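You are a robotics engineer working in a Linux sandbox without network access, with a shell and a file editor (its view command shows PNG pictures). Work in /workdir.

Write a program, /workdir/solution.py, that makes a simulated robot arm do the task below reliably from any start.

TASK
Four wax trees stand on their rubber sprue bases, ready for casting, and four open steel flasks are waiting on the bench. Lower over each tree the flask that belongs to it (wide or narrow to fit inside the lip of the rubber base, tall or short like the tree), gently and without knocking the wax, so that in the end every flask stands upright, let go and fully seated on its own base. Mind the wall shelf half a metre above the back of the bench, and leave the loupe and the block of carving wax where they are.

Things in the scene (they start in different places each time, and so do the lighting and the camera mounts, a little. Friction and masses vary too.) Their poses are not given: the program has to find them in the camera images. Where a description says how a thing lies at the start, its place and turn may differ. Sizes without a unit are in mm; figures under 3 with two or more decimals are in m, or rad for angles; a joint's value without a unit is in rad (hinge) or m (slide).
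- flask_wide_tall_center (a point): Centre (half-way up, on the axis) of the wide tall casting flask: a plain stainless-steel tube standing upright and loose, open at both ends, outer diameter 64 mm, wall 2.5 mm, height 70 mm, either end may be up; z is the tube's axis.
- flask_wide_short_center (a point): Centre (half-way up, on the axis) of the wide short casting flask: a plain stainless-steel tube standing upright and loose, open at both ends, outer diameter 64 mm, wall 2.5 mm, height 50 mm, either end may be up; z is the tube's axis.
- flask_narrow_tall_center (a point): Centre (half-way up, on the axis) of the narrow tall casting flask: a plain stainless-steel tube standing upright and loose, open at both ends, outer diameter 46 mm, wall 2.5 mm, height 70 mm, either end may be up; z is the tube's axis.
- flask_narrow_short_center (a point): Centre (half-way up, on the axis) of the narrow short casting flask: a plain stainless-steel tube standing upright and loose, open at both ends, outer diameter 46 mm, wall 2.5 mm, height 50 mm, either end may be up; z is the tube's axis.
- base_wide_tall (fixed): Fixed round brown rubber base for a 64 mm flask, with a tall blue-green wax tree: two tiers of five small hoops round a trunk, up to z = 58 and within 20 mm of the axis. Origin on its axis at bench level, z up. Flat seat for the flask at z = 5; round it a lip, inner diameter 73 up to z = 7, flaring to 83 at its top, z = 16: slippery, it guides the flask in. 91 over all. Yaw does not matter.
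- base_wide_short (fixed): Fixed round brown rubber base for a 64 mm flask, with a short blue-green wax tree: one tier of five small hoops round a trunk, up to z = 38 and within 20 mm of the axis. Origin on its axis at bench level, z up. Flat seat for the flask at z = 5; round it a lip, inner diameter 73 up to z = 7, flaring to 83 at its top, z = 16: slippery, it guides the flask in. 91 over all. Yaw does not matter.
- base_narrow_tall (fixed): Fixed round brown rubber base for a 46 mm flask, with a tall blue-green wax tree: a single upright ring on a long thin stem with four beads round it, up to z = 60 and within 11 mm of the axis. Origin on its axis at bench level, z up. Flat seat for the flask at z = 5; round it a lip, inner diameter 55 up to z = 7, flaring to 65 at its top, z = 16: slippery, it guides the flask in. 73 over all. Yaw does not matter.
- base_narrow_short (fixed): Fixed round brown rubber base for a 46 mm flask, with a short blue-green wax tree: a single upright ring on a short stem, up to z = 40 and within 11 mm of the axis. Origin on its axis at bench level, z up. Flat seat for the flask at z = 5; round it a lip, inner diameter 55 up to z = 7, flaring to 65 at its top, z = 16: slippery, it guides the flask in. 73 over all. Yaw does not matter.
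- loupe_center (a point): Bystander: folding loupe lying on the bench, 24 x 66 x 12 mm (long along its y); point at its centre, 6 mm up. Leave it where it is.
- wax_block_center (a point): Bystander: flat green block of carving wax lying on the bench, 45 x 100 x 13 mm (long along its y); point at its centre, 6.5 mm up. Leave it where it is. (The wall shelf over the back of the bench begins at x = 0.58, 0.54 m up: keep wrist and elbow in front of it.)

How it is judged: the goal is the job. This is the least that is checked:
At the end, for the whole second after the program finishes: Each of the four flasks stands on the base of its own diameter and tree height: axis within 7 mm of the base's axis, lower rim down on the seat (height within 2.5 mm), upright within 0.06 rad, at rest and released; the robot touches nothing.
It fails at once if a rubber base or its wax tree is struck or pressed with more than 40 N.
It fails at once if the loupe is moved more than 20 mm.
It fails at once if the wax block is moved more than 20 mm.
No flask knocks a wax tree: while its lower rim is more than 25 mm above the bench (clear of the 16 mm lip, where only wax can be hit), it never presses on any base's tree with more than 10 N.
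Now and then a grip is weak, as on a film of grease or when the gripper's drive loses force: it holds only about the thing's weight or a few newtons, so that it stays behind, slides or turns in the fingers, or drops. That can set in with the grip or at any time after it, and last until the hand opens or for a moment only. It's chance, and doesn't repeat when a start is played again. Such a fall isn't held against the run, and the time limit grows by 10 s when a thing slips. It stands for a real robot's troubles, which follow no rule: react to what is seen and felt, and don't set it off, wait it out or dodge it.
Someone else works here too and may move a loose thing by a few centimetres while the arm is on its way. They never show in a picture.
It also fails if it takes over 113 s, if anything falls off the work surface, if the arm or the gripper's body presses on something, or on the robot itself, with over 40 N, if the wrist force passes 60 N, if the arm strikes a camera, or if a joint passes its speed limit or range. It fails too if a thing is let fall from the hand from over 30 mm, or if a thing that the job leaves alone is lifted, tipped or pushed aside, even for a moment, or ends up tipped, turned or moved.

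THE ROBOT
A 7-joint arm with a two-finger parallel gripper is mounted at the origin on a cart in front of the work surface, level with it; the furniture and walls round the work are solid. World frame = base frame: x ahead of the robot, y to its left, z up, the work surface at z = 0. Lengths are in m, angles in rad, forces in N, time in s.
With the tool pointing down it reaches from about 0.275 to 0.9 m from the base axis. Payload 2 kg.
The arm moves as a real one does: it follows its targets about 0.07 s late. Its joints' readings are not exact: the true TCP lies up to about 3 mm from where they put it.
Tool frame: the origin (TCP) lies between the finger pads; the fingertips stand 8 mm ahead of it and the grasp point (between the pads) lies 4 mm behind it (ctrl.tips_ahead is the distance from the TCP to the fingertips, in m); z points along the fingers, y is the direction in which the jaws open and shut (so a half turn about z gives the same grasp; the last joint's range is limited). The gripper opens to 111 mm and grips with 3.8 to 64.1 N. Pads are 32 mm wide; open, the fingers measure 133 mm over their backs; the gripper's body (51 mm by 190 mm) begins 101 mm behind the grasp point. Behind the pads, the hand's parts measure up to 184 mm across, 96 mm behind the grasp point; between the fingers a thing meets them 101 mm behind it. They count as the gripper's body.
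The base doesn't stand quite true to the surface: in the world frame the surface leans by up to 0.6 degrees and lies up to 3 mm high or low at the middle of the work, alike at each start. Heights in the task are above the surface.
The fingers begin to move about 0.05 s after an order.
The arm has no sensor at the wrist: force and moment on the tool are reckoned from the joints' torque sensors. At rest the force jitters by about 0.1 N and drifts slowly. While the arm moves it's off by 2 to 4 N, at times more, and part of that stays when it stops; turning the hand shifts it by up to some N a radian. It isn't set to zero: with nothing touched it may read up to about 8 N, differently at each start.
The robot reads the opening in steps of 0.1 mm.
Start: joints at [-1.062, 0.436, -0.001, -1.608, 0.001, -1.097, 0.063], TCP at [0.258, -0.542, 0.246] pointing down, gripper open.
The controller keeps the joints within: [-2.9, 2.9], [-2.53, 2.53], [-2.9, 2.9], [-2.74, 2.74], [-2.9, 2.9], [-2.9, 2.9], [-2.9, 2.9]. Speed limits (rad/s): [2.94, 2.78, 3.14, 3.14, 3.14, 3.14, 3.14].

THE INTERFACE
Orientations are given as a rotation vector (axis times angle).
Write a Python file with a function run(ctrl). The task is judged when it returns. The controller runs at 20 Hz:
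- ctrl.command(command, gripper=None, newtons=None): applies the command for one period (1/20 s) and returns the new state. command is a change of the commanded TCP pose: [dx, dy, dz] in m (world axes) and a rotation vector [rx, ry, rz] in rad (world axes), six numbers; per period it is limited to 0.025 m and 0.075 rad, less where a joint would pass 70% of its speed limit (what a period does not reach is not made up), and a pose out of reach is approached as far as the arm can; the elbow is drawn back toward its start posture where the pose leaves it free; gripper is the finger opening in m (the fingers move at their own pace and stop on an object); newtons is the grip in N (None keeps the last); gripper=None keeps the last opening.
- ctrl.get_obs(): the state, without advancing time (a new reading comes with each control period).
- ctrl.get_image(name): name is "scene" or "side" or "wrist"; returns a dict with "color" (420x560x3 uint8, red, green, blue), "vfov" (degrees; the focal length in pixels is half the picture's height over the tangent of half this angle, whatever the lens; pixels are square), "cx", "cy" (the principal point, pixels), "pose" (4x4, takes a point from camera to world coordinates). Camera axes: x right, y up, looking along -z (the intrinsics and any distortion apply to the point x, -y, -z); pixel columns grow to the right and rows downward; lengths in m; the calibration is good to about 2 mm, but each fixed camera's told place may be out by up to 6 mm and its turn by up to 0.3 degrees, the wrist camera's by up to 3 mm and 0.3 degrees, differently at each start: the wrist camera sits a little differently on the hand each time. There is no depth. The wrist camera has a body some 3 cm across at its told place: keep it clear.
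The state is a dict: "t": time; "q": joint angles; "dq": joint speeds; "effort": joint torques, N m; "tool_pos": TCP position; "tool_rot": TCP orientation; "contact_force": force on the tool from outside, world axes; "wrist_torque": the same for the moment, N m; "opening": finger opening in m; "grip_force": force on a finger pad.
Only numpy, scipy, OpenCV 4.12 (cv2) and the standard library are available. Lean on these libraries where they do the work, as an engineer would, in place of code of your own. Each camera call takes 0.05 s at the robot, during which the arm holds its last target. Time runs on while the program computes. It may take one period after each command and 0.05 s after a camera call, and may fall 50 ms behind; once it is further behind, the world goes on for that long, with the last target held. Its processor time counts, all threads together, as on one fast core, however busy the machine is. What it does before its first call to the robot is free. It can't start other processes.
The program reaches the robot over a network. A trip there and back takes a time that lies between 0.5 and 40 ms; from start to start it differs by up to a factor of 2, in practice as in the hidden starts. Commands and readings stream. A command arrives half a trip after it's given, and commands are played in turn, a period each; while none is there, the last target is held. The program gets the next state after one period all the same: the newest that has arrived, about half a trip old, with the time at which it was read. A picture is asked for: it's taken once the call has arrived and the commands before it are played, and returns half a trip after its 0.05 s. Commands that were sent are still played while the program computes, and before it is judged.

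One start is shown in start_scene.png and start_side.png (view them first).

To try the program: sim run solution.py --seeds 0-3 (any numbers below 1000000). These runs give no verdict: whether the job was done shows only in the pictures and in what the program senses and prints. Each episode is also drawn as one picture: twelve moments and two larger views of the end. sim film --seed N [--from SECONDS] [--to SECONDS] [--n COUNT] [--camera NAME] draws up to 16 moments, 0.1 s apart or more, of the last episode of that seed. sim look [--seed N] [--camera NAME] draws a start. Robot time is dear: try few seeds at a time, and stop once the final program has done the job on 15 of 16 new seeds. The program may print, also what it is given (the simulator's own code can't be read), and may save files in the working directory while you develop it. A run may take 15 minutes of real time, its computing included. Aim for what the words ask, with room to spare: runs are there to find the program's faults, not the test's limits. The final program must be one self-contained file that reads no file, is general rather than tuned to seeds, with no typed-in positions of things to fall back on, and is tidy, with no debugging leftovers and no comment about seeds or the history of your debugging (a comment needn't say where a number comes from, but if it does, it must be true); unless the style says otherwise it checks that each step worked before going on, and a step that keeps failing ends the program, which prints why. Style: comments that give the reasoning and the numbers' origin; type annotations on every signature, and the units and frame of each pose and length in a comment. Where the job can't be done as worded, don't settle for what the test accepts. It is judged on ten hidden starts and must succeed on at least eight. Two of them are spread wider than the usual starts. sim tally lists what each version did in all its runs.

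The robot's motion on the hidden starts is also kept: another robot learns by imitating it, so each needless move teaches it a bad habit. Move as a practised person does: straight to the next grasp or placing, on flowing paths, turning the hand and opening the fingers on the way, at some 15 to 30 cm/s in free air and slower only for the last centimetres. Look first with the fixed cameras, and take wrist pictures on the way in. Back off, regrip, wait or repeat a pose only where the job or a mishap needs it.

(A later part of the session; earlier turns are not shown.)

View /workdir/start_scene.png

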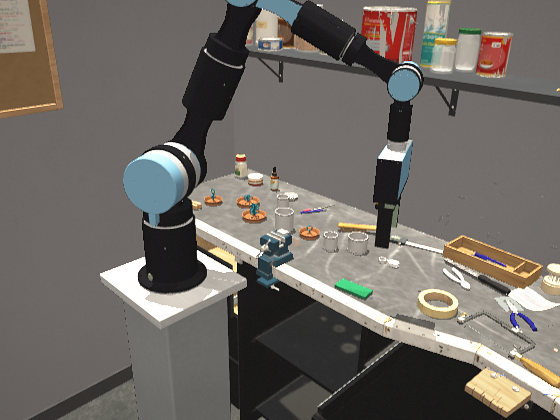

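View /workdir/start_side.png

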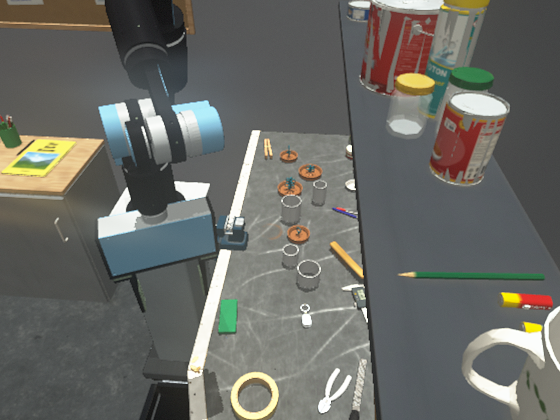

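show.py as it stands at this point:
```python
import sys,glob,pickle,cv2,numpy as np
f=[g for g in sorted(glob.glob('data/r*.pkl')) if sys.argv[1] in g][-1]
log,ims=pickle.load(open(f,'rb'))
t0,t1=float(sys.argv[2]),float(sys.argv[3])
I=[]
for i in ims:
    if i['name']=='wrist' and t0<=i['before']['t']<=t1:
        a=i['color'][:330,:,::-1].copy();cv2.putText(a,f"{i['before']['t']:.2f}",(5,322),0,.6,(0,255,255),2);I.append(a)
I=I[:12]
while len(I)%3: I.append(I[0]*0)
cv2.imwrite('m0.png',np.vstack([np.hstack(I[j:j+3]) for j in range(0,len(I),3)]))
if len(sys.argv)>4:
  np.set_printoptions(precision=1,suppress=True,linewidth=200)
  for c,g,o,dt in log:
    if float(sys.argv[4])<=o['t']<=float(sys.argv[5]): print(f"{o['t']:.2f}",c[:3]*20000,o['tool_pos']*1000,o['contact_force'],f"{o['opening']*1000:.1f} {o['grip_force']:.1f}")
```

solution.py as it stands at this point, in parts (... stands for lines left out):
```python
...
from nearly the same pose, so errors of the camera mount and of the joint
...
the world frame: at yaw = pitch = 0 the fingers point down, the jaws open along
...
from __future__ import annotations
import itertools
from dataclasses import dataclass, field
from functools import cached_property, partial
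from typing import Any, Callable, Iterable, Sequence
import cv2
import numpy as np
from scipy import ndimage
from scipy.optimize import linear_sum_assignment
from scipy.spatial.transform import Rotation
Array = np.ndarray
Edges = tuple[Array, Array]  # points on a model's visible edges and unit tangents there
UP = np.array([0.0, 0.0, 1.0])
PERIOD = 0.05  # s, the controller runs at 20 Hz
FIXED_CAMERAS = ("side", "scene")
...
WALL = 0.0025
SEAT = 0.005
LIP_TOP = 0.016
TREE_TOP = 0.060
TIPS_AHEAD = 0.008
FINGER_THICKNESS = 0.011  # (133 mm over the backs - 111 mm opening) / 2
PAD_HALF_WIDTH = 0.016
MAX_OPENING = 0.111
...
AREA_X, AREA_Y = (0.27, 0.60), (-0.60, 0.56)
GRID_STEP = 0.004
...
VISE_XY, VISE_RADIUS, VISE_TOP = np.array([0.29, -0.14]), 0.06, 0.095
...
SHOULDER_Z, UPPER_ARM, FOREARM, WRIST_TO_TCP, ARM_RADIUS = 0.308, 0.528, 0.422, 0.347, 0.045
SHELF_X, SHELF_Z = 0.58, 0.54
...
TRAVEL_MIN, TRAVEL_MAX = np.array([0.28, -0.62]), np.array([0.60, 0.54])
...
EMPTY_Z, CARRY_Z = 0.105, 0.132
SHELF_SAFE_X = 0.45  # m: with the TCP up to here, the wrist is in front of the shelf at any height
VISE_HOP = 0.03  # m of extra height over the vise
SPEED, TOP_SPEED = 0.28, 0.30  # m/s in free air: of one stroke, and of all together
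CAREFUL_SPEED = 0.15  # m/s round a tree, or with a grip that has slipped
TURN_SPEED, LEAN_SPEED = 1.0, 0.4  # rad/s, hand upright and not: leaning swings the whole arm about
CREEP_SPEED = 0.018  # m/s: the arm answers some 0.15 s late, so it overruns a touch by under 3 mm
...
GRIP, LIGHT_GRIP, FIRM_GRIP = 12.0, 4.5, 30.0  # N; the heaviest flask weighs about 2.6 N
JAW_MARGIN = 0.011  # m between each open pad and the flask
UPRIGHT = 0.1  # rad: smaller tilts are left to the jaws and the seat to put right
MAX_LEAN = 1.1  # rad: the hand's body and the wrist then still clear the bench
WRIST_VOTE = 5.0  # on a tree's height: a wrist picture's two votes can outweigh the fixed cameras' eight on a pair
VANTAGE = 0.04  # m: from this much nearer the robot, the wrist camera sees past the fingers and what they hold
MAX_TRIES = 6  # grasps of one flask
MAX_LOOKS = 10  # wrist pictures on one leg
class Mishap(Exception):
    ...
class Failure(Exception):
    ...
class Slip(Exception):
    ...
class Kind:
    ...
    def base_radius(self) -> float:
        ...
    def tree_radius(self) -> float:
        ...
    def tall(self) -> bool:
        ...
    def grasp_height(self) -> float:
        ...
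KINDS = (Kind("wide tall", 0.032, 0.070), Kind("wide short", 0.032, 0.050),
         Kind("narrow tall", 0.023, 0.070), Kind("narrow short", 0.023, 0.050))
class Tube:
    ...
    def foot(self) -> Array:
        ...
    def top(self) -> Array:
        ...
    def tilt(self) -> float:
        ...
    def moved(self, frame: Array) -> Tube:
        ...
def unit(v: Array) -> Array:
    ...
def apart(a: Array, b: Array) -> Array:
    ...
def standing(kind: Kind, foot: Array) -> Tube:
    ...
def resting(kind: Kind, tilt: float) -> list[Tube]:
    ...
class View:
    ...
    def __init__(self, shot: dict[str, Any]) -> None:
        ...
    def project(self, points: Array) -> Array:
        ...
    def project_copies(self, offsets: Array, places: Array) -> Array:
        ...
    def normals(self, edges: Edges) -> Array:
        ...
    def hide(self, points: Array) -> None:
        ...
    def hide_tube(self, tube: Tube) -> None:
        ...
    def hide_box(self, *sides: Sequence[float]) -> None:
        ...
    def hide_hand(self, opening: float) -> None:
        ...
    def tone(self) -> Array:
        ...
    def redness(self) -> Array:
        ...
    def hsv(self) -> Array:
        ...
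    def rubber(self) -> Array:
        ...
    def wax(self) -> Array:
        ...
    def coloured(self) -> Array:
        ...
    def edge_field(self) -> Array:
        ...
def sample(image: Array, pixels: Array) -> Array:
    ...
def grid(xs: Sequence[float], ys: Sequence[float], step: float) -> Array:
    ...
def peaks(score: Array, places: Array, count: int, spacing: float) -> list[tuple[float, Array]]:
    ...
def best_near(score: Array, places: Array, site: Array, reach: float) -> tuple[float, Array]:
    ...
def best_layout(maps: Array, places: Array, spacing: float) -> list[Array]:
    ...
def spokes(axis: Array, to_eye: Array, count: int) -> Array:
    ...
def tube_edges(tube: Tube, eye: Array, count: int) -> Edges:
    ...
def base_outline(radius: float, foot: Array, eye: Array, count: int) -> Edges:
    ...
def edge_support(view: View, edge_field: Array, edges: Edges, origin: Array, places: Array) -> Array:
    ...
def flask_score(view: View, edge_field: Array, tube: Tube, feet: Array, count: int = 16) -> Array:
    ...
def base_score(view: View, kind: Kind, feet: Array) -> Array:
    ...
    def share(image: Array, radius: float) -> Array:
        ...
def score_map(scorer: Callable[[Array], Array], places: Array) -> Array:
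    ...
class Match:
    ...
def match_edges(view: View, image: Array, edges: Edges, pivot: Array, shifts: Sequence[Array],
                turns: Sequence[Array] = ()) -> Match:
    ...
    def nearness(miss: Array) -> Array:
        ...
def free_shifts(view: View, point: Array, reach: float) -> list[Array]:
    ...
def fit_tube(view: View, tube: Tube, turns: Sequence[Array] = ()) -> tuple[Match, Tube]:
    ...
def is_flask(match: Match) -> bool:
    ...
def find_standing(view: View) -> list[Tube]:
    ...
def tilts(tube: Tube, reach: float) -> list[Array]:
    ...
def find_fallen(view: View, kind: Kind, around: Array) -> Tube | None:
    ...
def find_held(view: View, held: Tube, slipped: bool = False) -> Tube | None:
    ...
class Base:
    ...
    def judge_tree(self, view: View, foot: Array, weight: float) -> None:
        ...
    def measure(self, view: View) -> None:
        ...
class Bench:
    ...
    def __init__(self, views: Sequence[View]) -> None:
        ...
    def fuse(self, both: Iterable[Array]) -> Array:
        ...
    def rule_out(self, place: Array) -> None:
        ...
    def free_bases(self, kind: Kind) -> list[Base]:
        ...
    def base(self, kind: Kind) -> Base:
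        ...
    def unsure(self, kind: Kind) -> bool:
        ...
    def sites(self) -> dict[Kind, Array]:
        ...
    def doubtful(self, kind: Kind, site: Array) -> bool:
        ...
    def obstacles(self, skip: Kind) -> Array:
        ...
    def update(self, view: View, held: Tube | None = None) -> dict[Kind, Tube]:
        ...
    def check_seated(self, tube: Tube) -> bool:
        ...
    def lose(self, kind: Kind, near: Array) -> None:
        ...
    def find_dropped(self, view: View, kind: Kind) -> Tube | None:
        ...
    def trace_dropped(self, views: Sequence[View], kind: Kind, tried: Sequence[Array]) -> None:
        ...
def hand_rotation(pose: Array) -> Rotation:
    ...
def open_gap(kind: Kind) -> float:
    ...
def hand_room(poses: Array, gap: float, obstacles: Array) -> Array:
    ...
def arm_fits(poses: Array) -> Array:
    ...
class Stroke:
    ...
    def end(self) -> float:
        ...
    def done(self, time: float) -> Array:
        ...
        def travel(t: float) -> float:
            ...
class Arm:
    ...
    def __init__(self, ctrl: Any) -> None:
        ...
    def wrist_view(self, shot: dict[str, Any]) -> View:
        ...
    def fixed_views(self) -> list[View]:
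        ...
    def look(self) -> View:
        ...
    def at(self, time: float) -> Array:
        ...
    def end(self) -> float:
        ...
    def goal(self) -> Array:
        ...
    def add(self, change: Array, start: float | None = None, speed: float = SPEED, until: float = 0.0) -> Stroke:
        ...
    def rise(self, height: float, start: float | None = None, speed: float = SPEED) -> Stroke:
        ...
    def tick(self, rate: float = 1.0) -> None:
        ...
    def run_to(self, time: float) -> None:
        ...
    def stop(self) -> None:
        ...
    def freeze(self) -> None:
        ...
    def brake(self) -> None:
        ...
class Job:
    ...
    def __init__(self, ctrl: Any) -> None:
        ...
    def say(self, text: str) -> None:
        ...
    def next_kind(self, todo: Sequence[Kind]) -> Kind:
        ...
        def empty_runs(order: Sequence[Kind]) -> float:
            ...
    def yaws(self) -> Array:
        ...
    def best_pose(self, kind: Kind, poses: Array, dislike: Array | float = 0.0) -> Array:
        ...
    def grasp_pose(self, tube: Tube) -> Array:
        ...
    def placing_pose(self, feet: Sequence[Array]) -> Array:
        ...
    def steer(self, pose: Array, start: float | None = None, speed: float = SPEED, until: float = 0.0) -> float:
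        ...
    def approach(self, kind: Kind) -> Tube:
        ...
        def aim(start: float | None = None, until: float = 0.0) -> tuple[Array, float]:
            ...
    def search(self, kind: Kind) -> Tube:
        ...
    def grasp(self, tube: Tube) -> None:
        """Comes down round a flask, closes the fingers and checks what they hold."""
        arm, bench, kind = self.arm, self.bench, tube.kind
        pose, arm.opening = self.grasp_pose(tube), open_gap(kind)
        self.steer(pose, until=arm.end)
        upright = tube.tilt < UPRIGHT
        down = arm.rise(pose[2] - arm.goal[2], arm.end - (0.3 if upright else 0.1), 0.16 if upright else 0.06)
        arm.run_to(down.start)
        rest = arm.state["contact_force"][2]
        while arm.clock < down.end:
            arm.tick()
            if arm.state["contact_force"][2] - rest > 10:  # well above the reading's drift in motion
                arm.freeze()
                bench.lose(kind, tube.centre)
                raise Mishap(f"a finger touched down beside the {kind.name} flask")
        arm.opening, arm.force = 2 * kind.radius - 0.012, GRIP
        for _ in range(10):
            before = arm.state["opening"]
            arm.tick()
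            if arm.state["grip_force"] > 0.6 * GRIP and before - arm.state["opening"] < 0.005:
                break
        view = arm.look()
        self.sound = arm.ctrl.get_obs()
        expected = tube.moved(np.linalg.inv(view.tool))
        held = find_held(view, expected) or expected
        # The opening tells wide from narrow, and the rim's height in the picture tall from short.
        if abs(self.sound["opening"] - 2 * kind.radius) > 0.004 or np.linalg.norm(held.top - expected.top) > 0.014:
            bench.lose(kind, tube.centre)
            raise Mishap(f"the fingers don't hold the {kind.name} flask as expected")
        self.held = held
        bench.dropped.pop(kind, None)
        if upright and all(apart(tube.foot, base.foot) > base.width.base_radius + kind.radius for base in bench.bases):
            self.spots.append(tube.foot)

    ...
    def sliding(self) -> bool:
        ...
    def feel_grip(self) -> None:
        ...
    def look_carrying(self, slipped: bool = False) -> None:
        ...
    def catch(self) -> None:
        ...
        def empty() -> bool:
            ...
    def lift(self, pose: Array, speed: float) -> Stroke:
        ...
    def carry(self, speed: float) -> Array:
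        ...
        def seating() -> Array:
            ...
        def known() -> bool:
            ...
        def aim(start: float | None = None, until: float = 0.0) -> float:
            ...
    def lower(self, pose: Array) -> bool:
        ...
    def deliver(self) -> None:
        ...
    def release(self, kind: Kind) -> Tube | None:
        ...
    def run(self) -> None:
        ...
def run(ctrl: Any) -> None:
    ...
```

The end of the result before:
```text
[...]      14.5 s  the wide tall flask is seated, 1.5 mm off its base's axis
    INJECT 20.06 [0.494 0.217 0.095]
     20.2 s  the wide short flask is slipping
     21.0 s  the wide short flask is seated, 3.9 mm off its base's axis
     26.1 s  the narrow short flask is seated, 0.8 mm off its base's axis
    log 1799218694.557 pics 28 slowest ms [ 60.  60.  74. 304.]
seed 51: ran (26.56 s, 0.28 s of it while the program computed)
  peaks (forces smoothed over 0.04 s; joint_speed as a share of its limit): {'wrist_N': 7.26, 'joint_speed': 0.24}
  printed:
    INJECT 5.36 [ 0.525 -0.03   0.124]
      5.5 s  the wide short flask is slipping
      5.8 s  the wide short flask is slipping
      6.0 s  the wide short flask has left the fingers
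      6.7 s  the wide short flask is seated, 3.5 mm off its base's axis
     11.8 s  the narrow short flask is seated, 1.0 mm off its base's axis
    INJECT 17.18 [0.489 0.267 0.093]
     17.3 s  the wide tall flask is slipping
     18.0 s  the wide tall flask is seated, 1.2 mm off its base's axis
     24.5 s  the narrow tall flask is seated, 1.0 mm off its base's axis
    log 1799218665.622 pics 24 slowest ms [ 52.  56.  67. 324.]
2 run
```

```bash
cd /workdir && python3 show.py 694.557 0 30; cp m0.png m1.png; python3 - <<'P'
import pickle,glob,numpy as np,cv2
rows=[]
for tag,T in (('694.557',(6.1,14.5,21,26.1)),('665.622',(6.7,11.8,18,24.5))):
    f=[g for g in sorted(glob.glob('data/r*.pkl')) if tag in g][-1]
    log,ims=pickle.load(open(f,'rb'))
    rows.append(np.hstack([cv2.resize(min(ims[2:],key=lambda i:abs(i['before']['t']-t))['color'][150:315,190:370,::-1],None,fx=2,fy=2) for t in T]))
cv2.imwrite('m0.png',np.vstack(rows))
from solution import *
np.set_printoptions(precision=2,suppress=True)
class A: goal=np.array([.45,0,.132,-.3,0])
class B:
    def obstacles(s,k): return np.array([(*VISE_XY,VISE_RADIUS,VISE_TOP)])
def frame(p):
    T=np.eye(4);T[:3,:3]=hand_rotation(p).as_matrix();T[:3,3]=p[:3];return T
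from collections import Counter
res=Counter();rng=np.random.default_rng(0)
for n in range(200):
    j=Job.__new__(Job);j.arm=A();j.bench=B();k=KINDS[n%4];h=rng.uniform(0,np.pi)
    tube=Tube(k,np.array([rng.uniform(.4,.57),rng.uniform(-.45,.45),k.radius]),np.array([np.cos(h),np.sin(h),0]))
    spots=[np.array([rng.uniform(.42,.55),rng.uniform(-.45,.45),0]) for _ in range(2)]
    try:
        for step in range(1,4):
            j.arm.goal=np.r_[tube.centre[:2],.132,-.3,0]
            p=j.grasp_pose(tube);j.arm.goal=p;j.held=tube.moved(np.linalg.inv(frame(p)))
            if j.held.axis[2]>0: res['flipped']+=1
            q=j.placing_pose(spots);tube=j.held.moved(frame(q))
            low=tube.centre[2]-resting(k,tube.tilt)[0].centre[2]
            if abs(low)>.001: res[f'height {low:.3f}']+=1
            if tube.tilt<.05: break
        res[f'upright after {step}' if tube.tilt<.05 else 'never']+=1
    except Mishap as m: res[f'no room step {step} {"place" if j.arm.goal[2]<.1 else "grasp"}']+=1
print(res)
P
```

View /workdir/m0.png

```text
Counter({'flipped': 173, 'upright after 1': 58, 'upright after 2': 55, 'never': 51, 'no room step 1 grasp': 21, 'no room step 1 place': 14, 'no room step 2 place': 1})
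```

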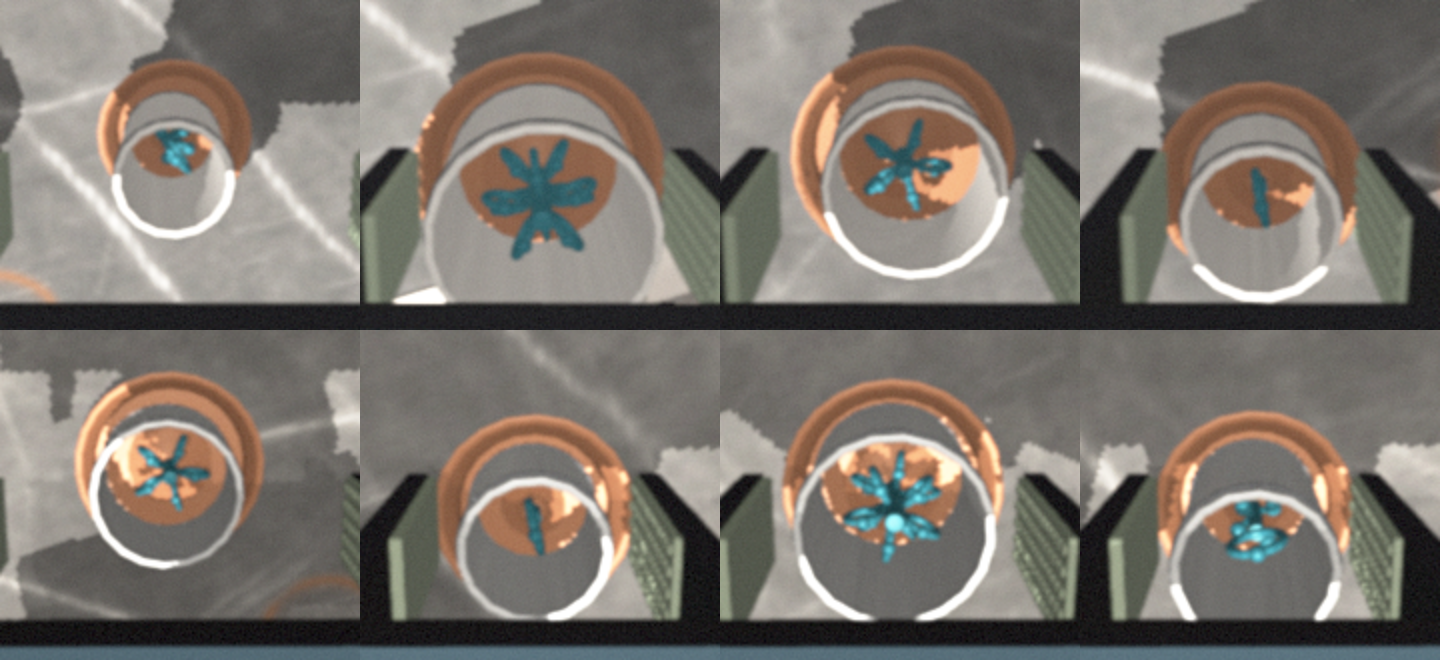

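```bash
cd /workdir && python3 - <<'P'
s=open('solution.py').read()
def rep(a,b):
    global s
    assert s.count(a)==1,(s.count(a),a)
    s=s.replace(a,b)
rep('''        expected = tube.moved(np.linalg.inv(view.tool))
''','''        top_end = np.copysign(1, -tube.axis @ view.tool[:3, 2])  # of a lying flask, the one nearer the hand
        expected = Tube(kind, tube.centre, top_end * tube.axis).moved(np.linalg.inv(view.tool))  # tool frame
''')
open('solution.py','w').write(s)
P
cat > t15.py <<'P'
from solution import *
import sys
np.set_printoptions(precision=2,suppress=True)
class A: goal=np.array([.45,0,.132,-.3,0])
class B:
    def obstacles(s,k): return np.array([(*VISE_XY,VISE_RADIUS,VISE_TOP)])
def frame(p):
    T=np.eye(4);T[:3,:3]=hand_rotation(p).as_matrix();T[:3,3]=p[:3];return T
from collections import Counter
res=Counter();rng=np.random.default_rng(0)
for n in range(300):
    j=Job.__new__(Job);j.arm=A();j.bench=B();k=KINDS[n%4];h=rng.uniform(0,np.pi)
    tube=Tube(k,np.array([rng.uniform(.4,.57),rng.uniform(-.45,.45),k.radius]),np.array([np.cos(h),np.sin(h),0]))
    spots=[np.array([rng.uniform(.42,.55),rng.uniform(-.45,.45),0]) for _ in range(1+n%3)]
    try:
        for step in range(1,4):
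            j.arm.goal=np.r_[tube.centre[:2]-(.04,0),.132,-.3,0]
            p=j.grasp_pose(tube);j.arm.goal=p;T=frame(p);j.held=Tube(k,tube.centre,tube.axis*np.copysign(1,-tube.axis@T[:3,2])).moved(np.linalg.inv(T))
            q=j.placing_pose(spots);tube=j.held.moved(frame(q))
            low=tube.centre[2]-resting(k,tube.tilt)[0].centre[2]
            if abs(low)>.001: res[f'height {low:.3f}']+=1
            if tube.tilt<.05: break
        res[f'upright after {step}' if tube.tilt<.05 else 'never']+=1
        if tube.tilt>.05 and len(sys.argv)>1: print('never',k.name,tube.centre,tube.axis,p)
    except Mishap as m:
        res[f'no room step {step} {"place" if j.arm.goal[2]<.1 else "grasp"}']+=1
        if len(sys.argv)>1: print('noroom',k.name,tube.centre,tube.axis,j.arm.goal,spots)
print(res)
P
python3 t15.py v | tail -60
```

```text
noroom wide tall [ 0.54 -0.35  0.03] [ 0.  1. -0.] [ 0.5  -0.35  0.13 -0.3   0.  ] [array([ 0.54, -0.35,  0.  ])]
noroom wide short [0.56 0.42 0.03] [-0.66  0.75  0.  ] [ 0.52  0.42  0.13 -0.3   0.  ] [array([0.42, 0.33, 0.  ]), array([0.55, 0.41, 0.  ])]
noroom narrow tall [0.57 0.35 0.02] [0.89 0.45 0.  ] [ 0.53  0.35  0.13 -0.3   0.  ] [array([ 0.53, -0.02,  0.  ]), array([0.45, 0.27, 0.  ]), array([ 0.54, -0.21,  0.  ])]
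noroom wide tall [ 0.55 -0.17  0.03] [ 0. -1. -0.] [ 0.55 -0.16  0.04 -1.57 -0.79] [array([ 0.55, -0.17,  0.  ])]
noroom wide short [0.55 0.28 0.03] [0.84 0.54 0.  ] [ 0.51  0.28  0.13 -0.3   0.  ] [array([0.51, 0.41, 0.  ]), array([0.54, 0.22, 0.  ])]
noroom narrow short [ 0.55 -0.02  0.02] [0.32 0.95 0.  ] [ 0.55 -0.03  0.03  1.24 -0.55] [array([0.54, 0.24, 0.  ]), array([ 0.54, -0.34,  0.  ])]
noroom narrow tall [ 0.54 -0.01  0.02] [0.81 0.58 0.  ] [ 0.5  -0.01  0.13 -0.3   0.  ] [array([ 0.55, -0.29,  0.  ]), array([0.55, 0.27, 0.  ])]
noroom narrow short [ 0.53 -0.07  0.02] [-0.  1. -0.] [ 0.53 -0.06  0.03 -1.57 -0.55] [array([ 0.53, -0.07,  0.  ])]
noroom wide tall [0.57 0.   0.03] [-1.    0.06  0.  ] [ 0.53  0.    0.13 -0.3   0.  ] [array([0.52, 0.37, 0.  ]), array([0.48, 0.33, 0.  ])]
noroom wide tall [0.54 0.45 0.03] [-0.1   0.99  0.  ] [ 0.5   0.45  0.13 -0.3   0.  ] [array([ 0.47, -0.3 ,  0.  ]), array([0.47, 0.23, 0.  ]), array([0.48, 0.08, 0.  ])]
noroom narrow tall [0.57 0.38 0.02] [0.33 0.95 0.  ] [ 0.53  0.38  0.13 -0.3   0.  ] [array([0.44, 0.08, 0.  ]), array([ 0.51, -0.33,  0.  ]), array([0.46, 0.19, 0.  ])]
noroom narrow short [0.53 0.08 0.02] [ 0. -1.  0.] [ 0.53  0.09  0.03 -1.57 -0.55] [array([0.53, 0.08, 0.  ])]
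noroom narrow short [0.54 0.29 0.02] [0.87 0.49 0.  ] [ 0.5   0.29  0.13 -0.3   0.  ] [array([ 0.47, -0.03,  0.  ]), array([0.53, 0.16, 0.  ])]
noroom narrow tall [ 0.57 -0.21  0.02] [0.53 0.85 0.  ] [ 0.57 -0.22  0.03  1.01 -0.55] [array([ 0.53, -0.29,  0.  ]), array([0.5 , 0.41, 0.  ])]
noroom narrow short [0.57 0.15 0.02] [0.82 0.58 0.  ] [ 0.53  0.15  0.13 -0.3   0.  ] [array([0.49, 0.31, 0.  ])]
never narrow tall [ 0.5  -0.28  0.02] [ 0.  1. -0.] [ 0.5  -0.27  0.02  1.57  0.  ]
never narrow short [ 0.49 -0.28  0.02] [ 0.  1. -0.] [ 0.49 -0.27  0.02  1.57  0.  ]
noroom wide tall [0.55 0.36 0.03] [-0. -1.  0.] [ 0.55  0.35  0.03  1.57 -0.55] [array([0.55, 0.36, 0.  ])]
noroom narrow tall [ 0.54 -0.05  0.02] [ 0.  1. -0.] [ 0.54 -0.05  0.03  1.57 -0.55] [array([ 0.54, -0.05,  0.  ])]
noroom wide short [ 0.54 -0.29  0.03] [0.09 1.   0.  ] [ 0.54 -0.3   0.04  1.48 -0.79] [array([0.53, 0.35, 0.  ])]
noroom narrow tall [0.53 0.35 0.02] [0. 1. 0.] [ 0.49  0.35  0.13 -0.3   0.  ] [array([0.53, 0.35, 0.  ]), array([ 0.49, -0.31,  0.  ]), array([ 0.45, -0.04,  0.  ])]
noroom narrow tall [0.52 0.37 0.02] [-0.99  0.14  0.  ] [ 0.52  0.37  0.02 -0.14 -0.79] [array([0.54, 0.27, 0.  ])]
noroom wide short [0.57 0.38 0.03] [0.88 0.47 0.  ] [ 0.53  0.38  0.13 -0.3   0.  ] [array([0.46, 0.28, 0.  ]), array([0.43, 0.37, 0.  ])]
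noroom narrow tall [0.57 0.32 0.02] [0.19 0.98 0.  ] [ 0.53  0.32  0.13 -0.3   0.  ] [array([ 0.5 , -0.28,  0.  ])]
never wide short [ 0.49 -0.29  0.03] [-0. -1.  0.] [ 0.49 -0.3   0.03  1.57 -0.  ]
never narrow tall [0.5  0.37 0.02] [-0. -1.  0.] [ 0.5   0.36  0.02  1.57 -0.  ]
noroom wide short [0.56 0.02 0.03] [0.99 0.14 0.  ] [ 0.52  0.02  0.13 -0.3   0.  ] [array([0.52, 0.03, 0.  ]), array([0.53, 0.06, 0.  ]), array([0.44, 0.13, 0.  ])]
noroom narrow tall [0.54 0.16 0.02] [0.86 0.52 0.  ] [ 0.5   0.16  0.13 -0.3   0.  ] [array([0.54, 0.12, 0.  ])]
never narrow short [0.51 0.39 0.02] [-0. -1.  0.] [ 0.51  0.38  0.02  1.57 -0.  ]
noroom wide short [0.53 0.02 0.03] [ 0. -1.  0.] [ 0.53  0.03  0.04 -1.57 -0.79] [array([0.53, 0.02, 0.  ])]
noroom narrow short [0.53 0.17 0.02] [ 0. -1.  0.] [ 0.53  0.18  0.03 -1.57 -0.55] [array([0.53, 0.17, 0.  ]), array([0.55, 0.23, 0.  ])]
never wide short [ 0.5  -0.38  0.03] [-0. -1. -0.] [ 0.5  -0.39  0.03  1.57 -0.  ]
noroom wide short [ 0.54 -0.15  0.03] [-0. -1. -0.] [ 0.54 -0.16  0.04  1.57 -0.79] [array([ 0.53, -0.45,  0.  ]), array([ 0.54, -0.15,  0.  ])]
noroom narrow tall [ 0.56 -0.39  0.02] [-0.36  0.93  0.  ] [ 0.52 -0.39  0.13 -0.3   0.  ] [array([ 0.49, -0.25,  0.  ]), array([0.51, 0.29, 0.  ]), array([0.45, 0.32, 0.  ])]
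noroom wide tall [0.57 0.14 0.03] [0.95 0.32 0.  ] [ 0.53  0.14  0.13 -0.3   0.  ] [array([0.48, 0.06, 0.  ]), array([ 0.42, -0.23,  0.  ])]
noroom narrow tall [ 0.57 -0.23  0.02] [0.99 0.1  0.  ] [ 0.53 -0.23  0.13 -0.3   0.  ] [array([0.43, 0.11, 0.  ]), array([ 0.49, -0.1 ,  0.  ])]
noroom narrow short [ 0.56 -0.09  0.02] [-0.67  0.74  0.  ] [ 0.52 -0.09  0.13 -0.3   0.  ] [array([0.47, 0.01, 0.  ]), array([ 0.45, -0.29,  0.  ]), array([0.47, 0.16, 0.  ])]
noroom narrow short [ 0.55 -0.02  0.02] [-0.92  0.39  0.  ] [ 0.51 -0.02  0.13 -0.3   0.  ] [array([0.42, 0.22, 0.  ])]
noroom wide tall [ 0.56 -0.42  0.03] [-0.79  0.61  0.  ] [ 0.52 -0.42  0.13 -0.3   0.  ] [array([ 0.53, -0.15,  0.  ]), array([0.51, 0.36, 0.  ])]
noroom narrow tall [0.47 0.08 0.02] [0.18 0.98 0.  ] [ 0.47  0.07  0.02  1.39 -0.55] [array([0.51, 0.36, 0.  ])]
noroom narrow tall [ 0.56 -0.29  0.02] [-0.94  0.34  0.  ] [ 0.52 -0.29  0.13 -0.3   0.  ] [array([0.53, 0.33, 0.  ]), array([0.54, 0.13, 0.  ])]
noroom wide short [ 0.57 -0.37  0.03] [-0.56  0.83  0.  ] [ 0.53 -0.37  0.13 -0.3   0.  ] [array([0.44, 0.27, 0.  ]), array([0.5, 0.4, 0. ]), array([ 0.47, -0.06,  0.  ])]
noroom wide tall [0.56 0.17 0.03] [0.29 0.96 0.  ] [ 0.52  0.17  0.13 -0.3   0.  ] [array([0.51, 0.19, 0.  ])]
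noroom wide tall [0.53 0.37 0.03] [0.13 0.99 0.  ] [ 0.49  0.37  0.13 -0.3   0.  ] [array([0.47, 0.38, 0.  ]), array([0.51, 0.09, 0.  ]), array([ 0.48, -0.05,  0.  ])]
noroom narrow tall [0.57 0.07 0.02] [0.97 0.23 0.  ] [ 0.53  0.07  0.13 -0.3   0.  ] [array([0.46, 0.31, 0.  ]), array([0.48, 0.3 , 0.  ])]
noroom wide short [ 0.55 -0.18  0.03] [-0.75  0.66  0.  ] [ 0.51 -0.18  0.13 -0.3   0.  ] [array([0.43, 0.37, 0.  ])]
noroom narrow tall [ 0.54 -0.05  0.02] [0.86 0.51 0.  ] [ 0.5  -0.05  0.13 -0.3   0.  ] [array([0.49, 0.24, 0.  ]), array([0.48, 0.35, 0.  ]), array([ 0.45, -0.01,  0.  ])]
noroom wide tall [0.55 0.07 0.03] [-0. -1. -0.] [ 0.55  0.06  0.04  1.57 -0.79] [array([0.55, 0.07, 0.  ]), array([0.54, 0.17, 0.  ])]
noroom narrow tall [ 0.54 -0.37  0.02] [-0.  1.  0.] [ 0.54 -0.37  0.03 -1.57 -0.55] [array([ 0.54, -0.37,  0.  ])]
noroom wide short [0.55 0.37 0.03] [0.47 0.88 0.  ] [ 0.51  0.37  0.13 -0.3   0.  ] [array([ 0.49, -0.35,  0.  ])]
noroom wide short [ 0.54 -0.05  0.03] [-0.98  0.19  0.  ] [ 0.5  -0.05  0.13 -0.3   0.  ] [array([ 0.48, -0.42,  0.  ])]
noroom wide short [0.56 0.06 0.03] [0.99 0.11 0.  ] [ 0.52  0.06  0.13 -0.3   0.  ] [array([ 0.43, -0.16,  0.  ])]
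noroom wide tall [ 0.54 -0.08  0.03] [-0.  1.  0.] [ 0.54 -0.08  0.04 -1.57 -0.79] [array([ 0.54, -0.08,  0.  ])]
Counter({'upright after 1': 176, 'upright after 2': 71, 'no room step 1 grasp': 29, 'no room step 2 place': 11, 'never': 6, 'no room step 1 place': 5, 'no room step 2 grasp': 2})
```

```bash
cd /workdir && python3 - <<'P'
import pickle,glob,numpy as np
from solution import *
np.set_printoptions(precision=3,suppress=True,linewidth=200)
def clear(o,off):
    R=Rotation.from_rotvec(o['tool_rot']);wrist=o['tool_pos']-WRIST_TO_TCP*R.apply(UP)
    reach=wrist-SHOULDER_Z*UP;span=np.linalg.norm(reach);along=(span**2+UPPER_ARM**2-FOREARM**2)/(2*span)
    upw=unit(UP-reach*reach[2]/span**2);elbow=SHOULDER_Z*UP+along*reach/span+np.sqrt(max(UPPER_ARM**2-along**2,0))*upw
    F=np.linspace(elbow,wrist,60);return np.hypot(np.maximum(SHELF_X-off-F[:,0],0),np.maximum(SHELF_Z-F[:,2],0)).min()
for f in sorted(glob.glob('data/r*.pkl')):
    log,ims=pickle.load(open(f,'rb'));O=[l[2] for l in log if l[2]['tool_pos'][0]>.5]
    if not O: continue
    c=[clear(o,0) for o in O];i=int(np.argmin(c))
    if c[i]<.055: print(f[-11:],O[i]['tool_pos'],round(c[i],3),round(clear(O[i],.04),3),np.round(O[i]['contact_force'],1),O[i]['t'],log[-1][2]['t'])
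    if c[i]<.03:
        for o in O[max(0,i-6):i+3]: print('    ',round(o['t'],2),o['tool_pos'],round(clear(o,0),3),np.round(o['contact_force'],1),np.round(o['q'],2))
P
```

```text
664.584.pkl [0.638 0.109 0.131] 0.013 0.0 [7.6 0.6 3.8] 39.7833 39.7833
     39.48 [0.584 0.164 0.132] 0.043 [6.9 1.5 2.5] [ 0.28  0.55  0.08 -1.73 -0.05 -0.86 -0.02]
     39.53 [0.594 0.153 0.132] 0.037 [7.1 1.2 2.4] [ 0.26  0.56  0.07 -1.71 -0.05 -0.87 -0.03]
     39.58 [0.604 0.143 0.132] 0.031 [7.6 1.9 2. ] [ 0.25  0.57  0.07 -1.69 -0.05 -0.88 -0.03]
     39.63 [0.614 0.133 0.132] 0.026 [ 6.9 -0.4  2.3] [ 0.23  0.59  0.07 -1.67 -0.05 -0.89 -0.04]
     39.68 [0.623 0.124 0.132] 0.021 [7.2 0.4 2.9] [ 0.21  0.6   0.07 -1.65 -0.05 -0.9  -0.04]
     39.73 [0.632 0.116 0.131] 0.017 [6.9 0.5 2.7] [ 0.2   0.61  0.06 -1.63 -0.05 -0.91 -0.04]
     39.78 [0.638 0.109 0.131] 0.013 [7.6 0.6 3.8] [ 0.19  0.62  0.06 -1.61 -0.05 -0.91 -0.05]
019.543.pkl [0.566 0.226 0.134] 0.054 0.028 [-1.3 -3.3 -1.7] 16.475 26.0333
```

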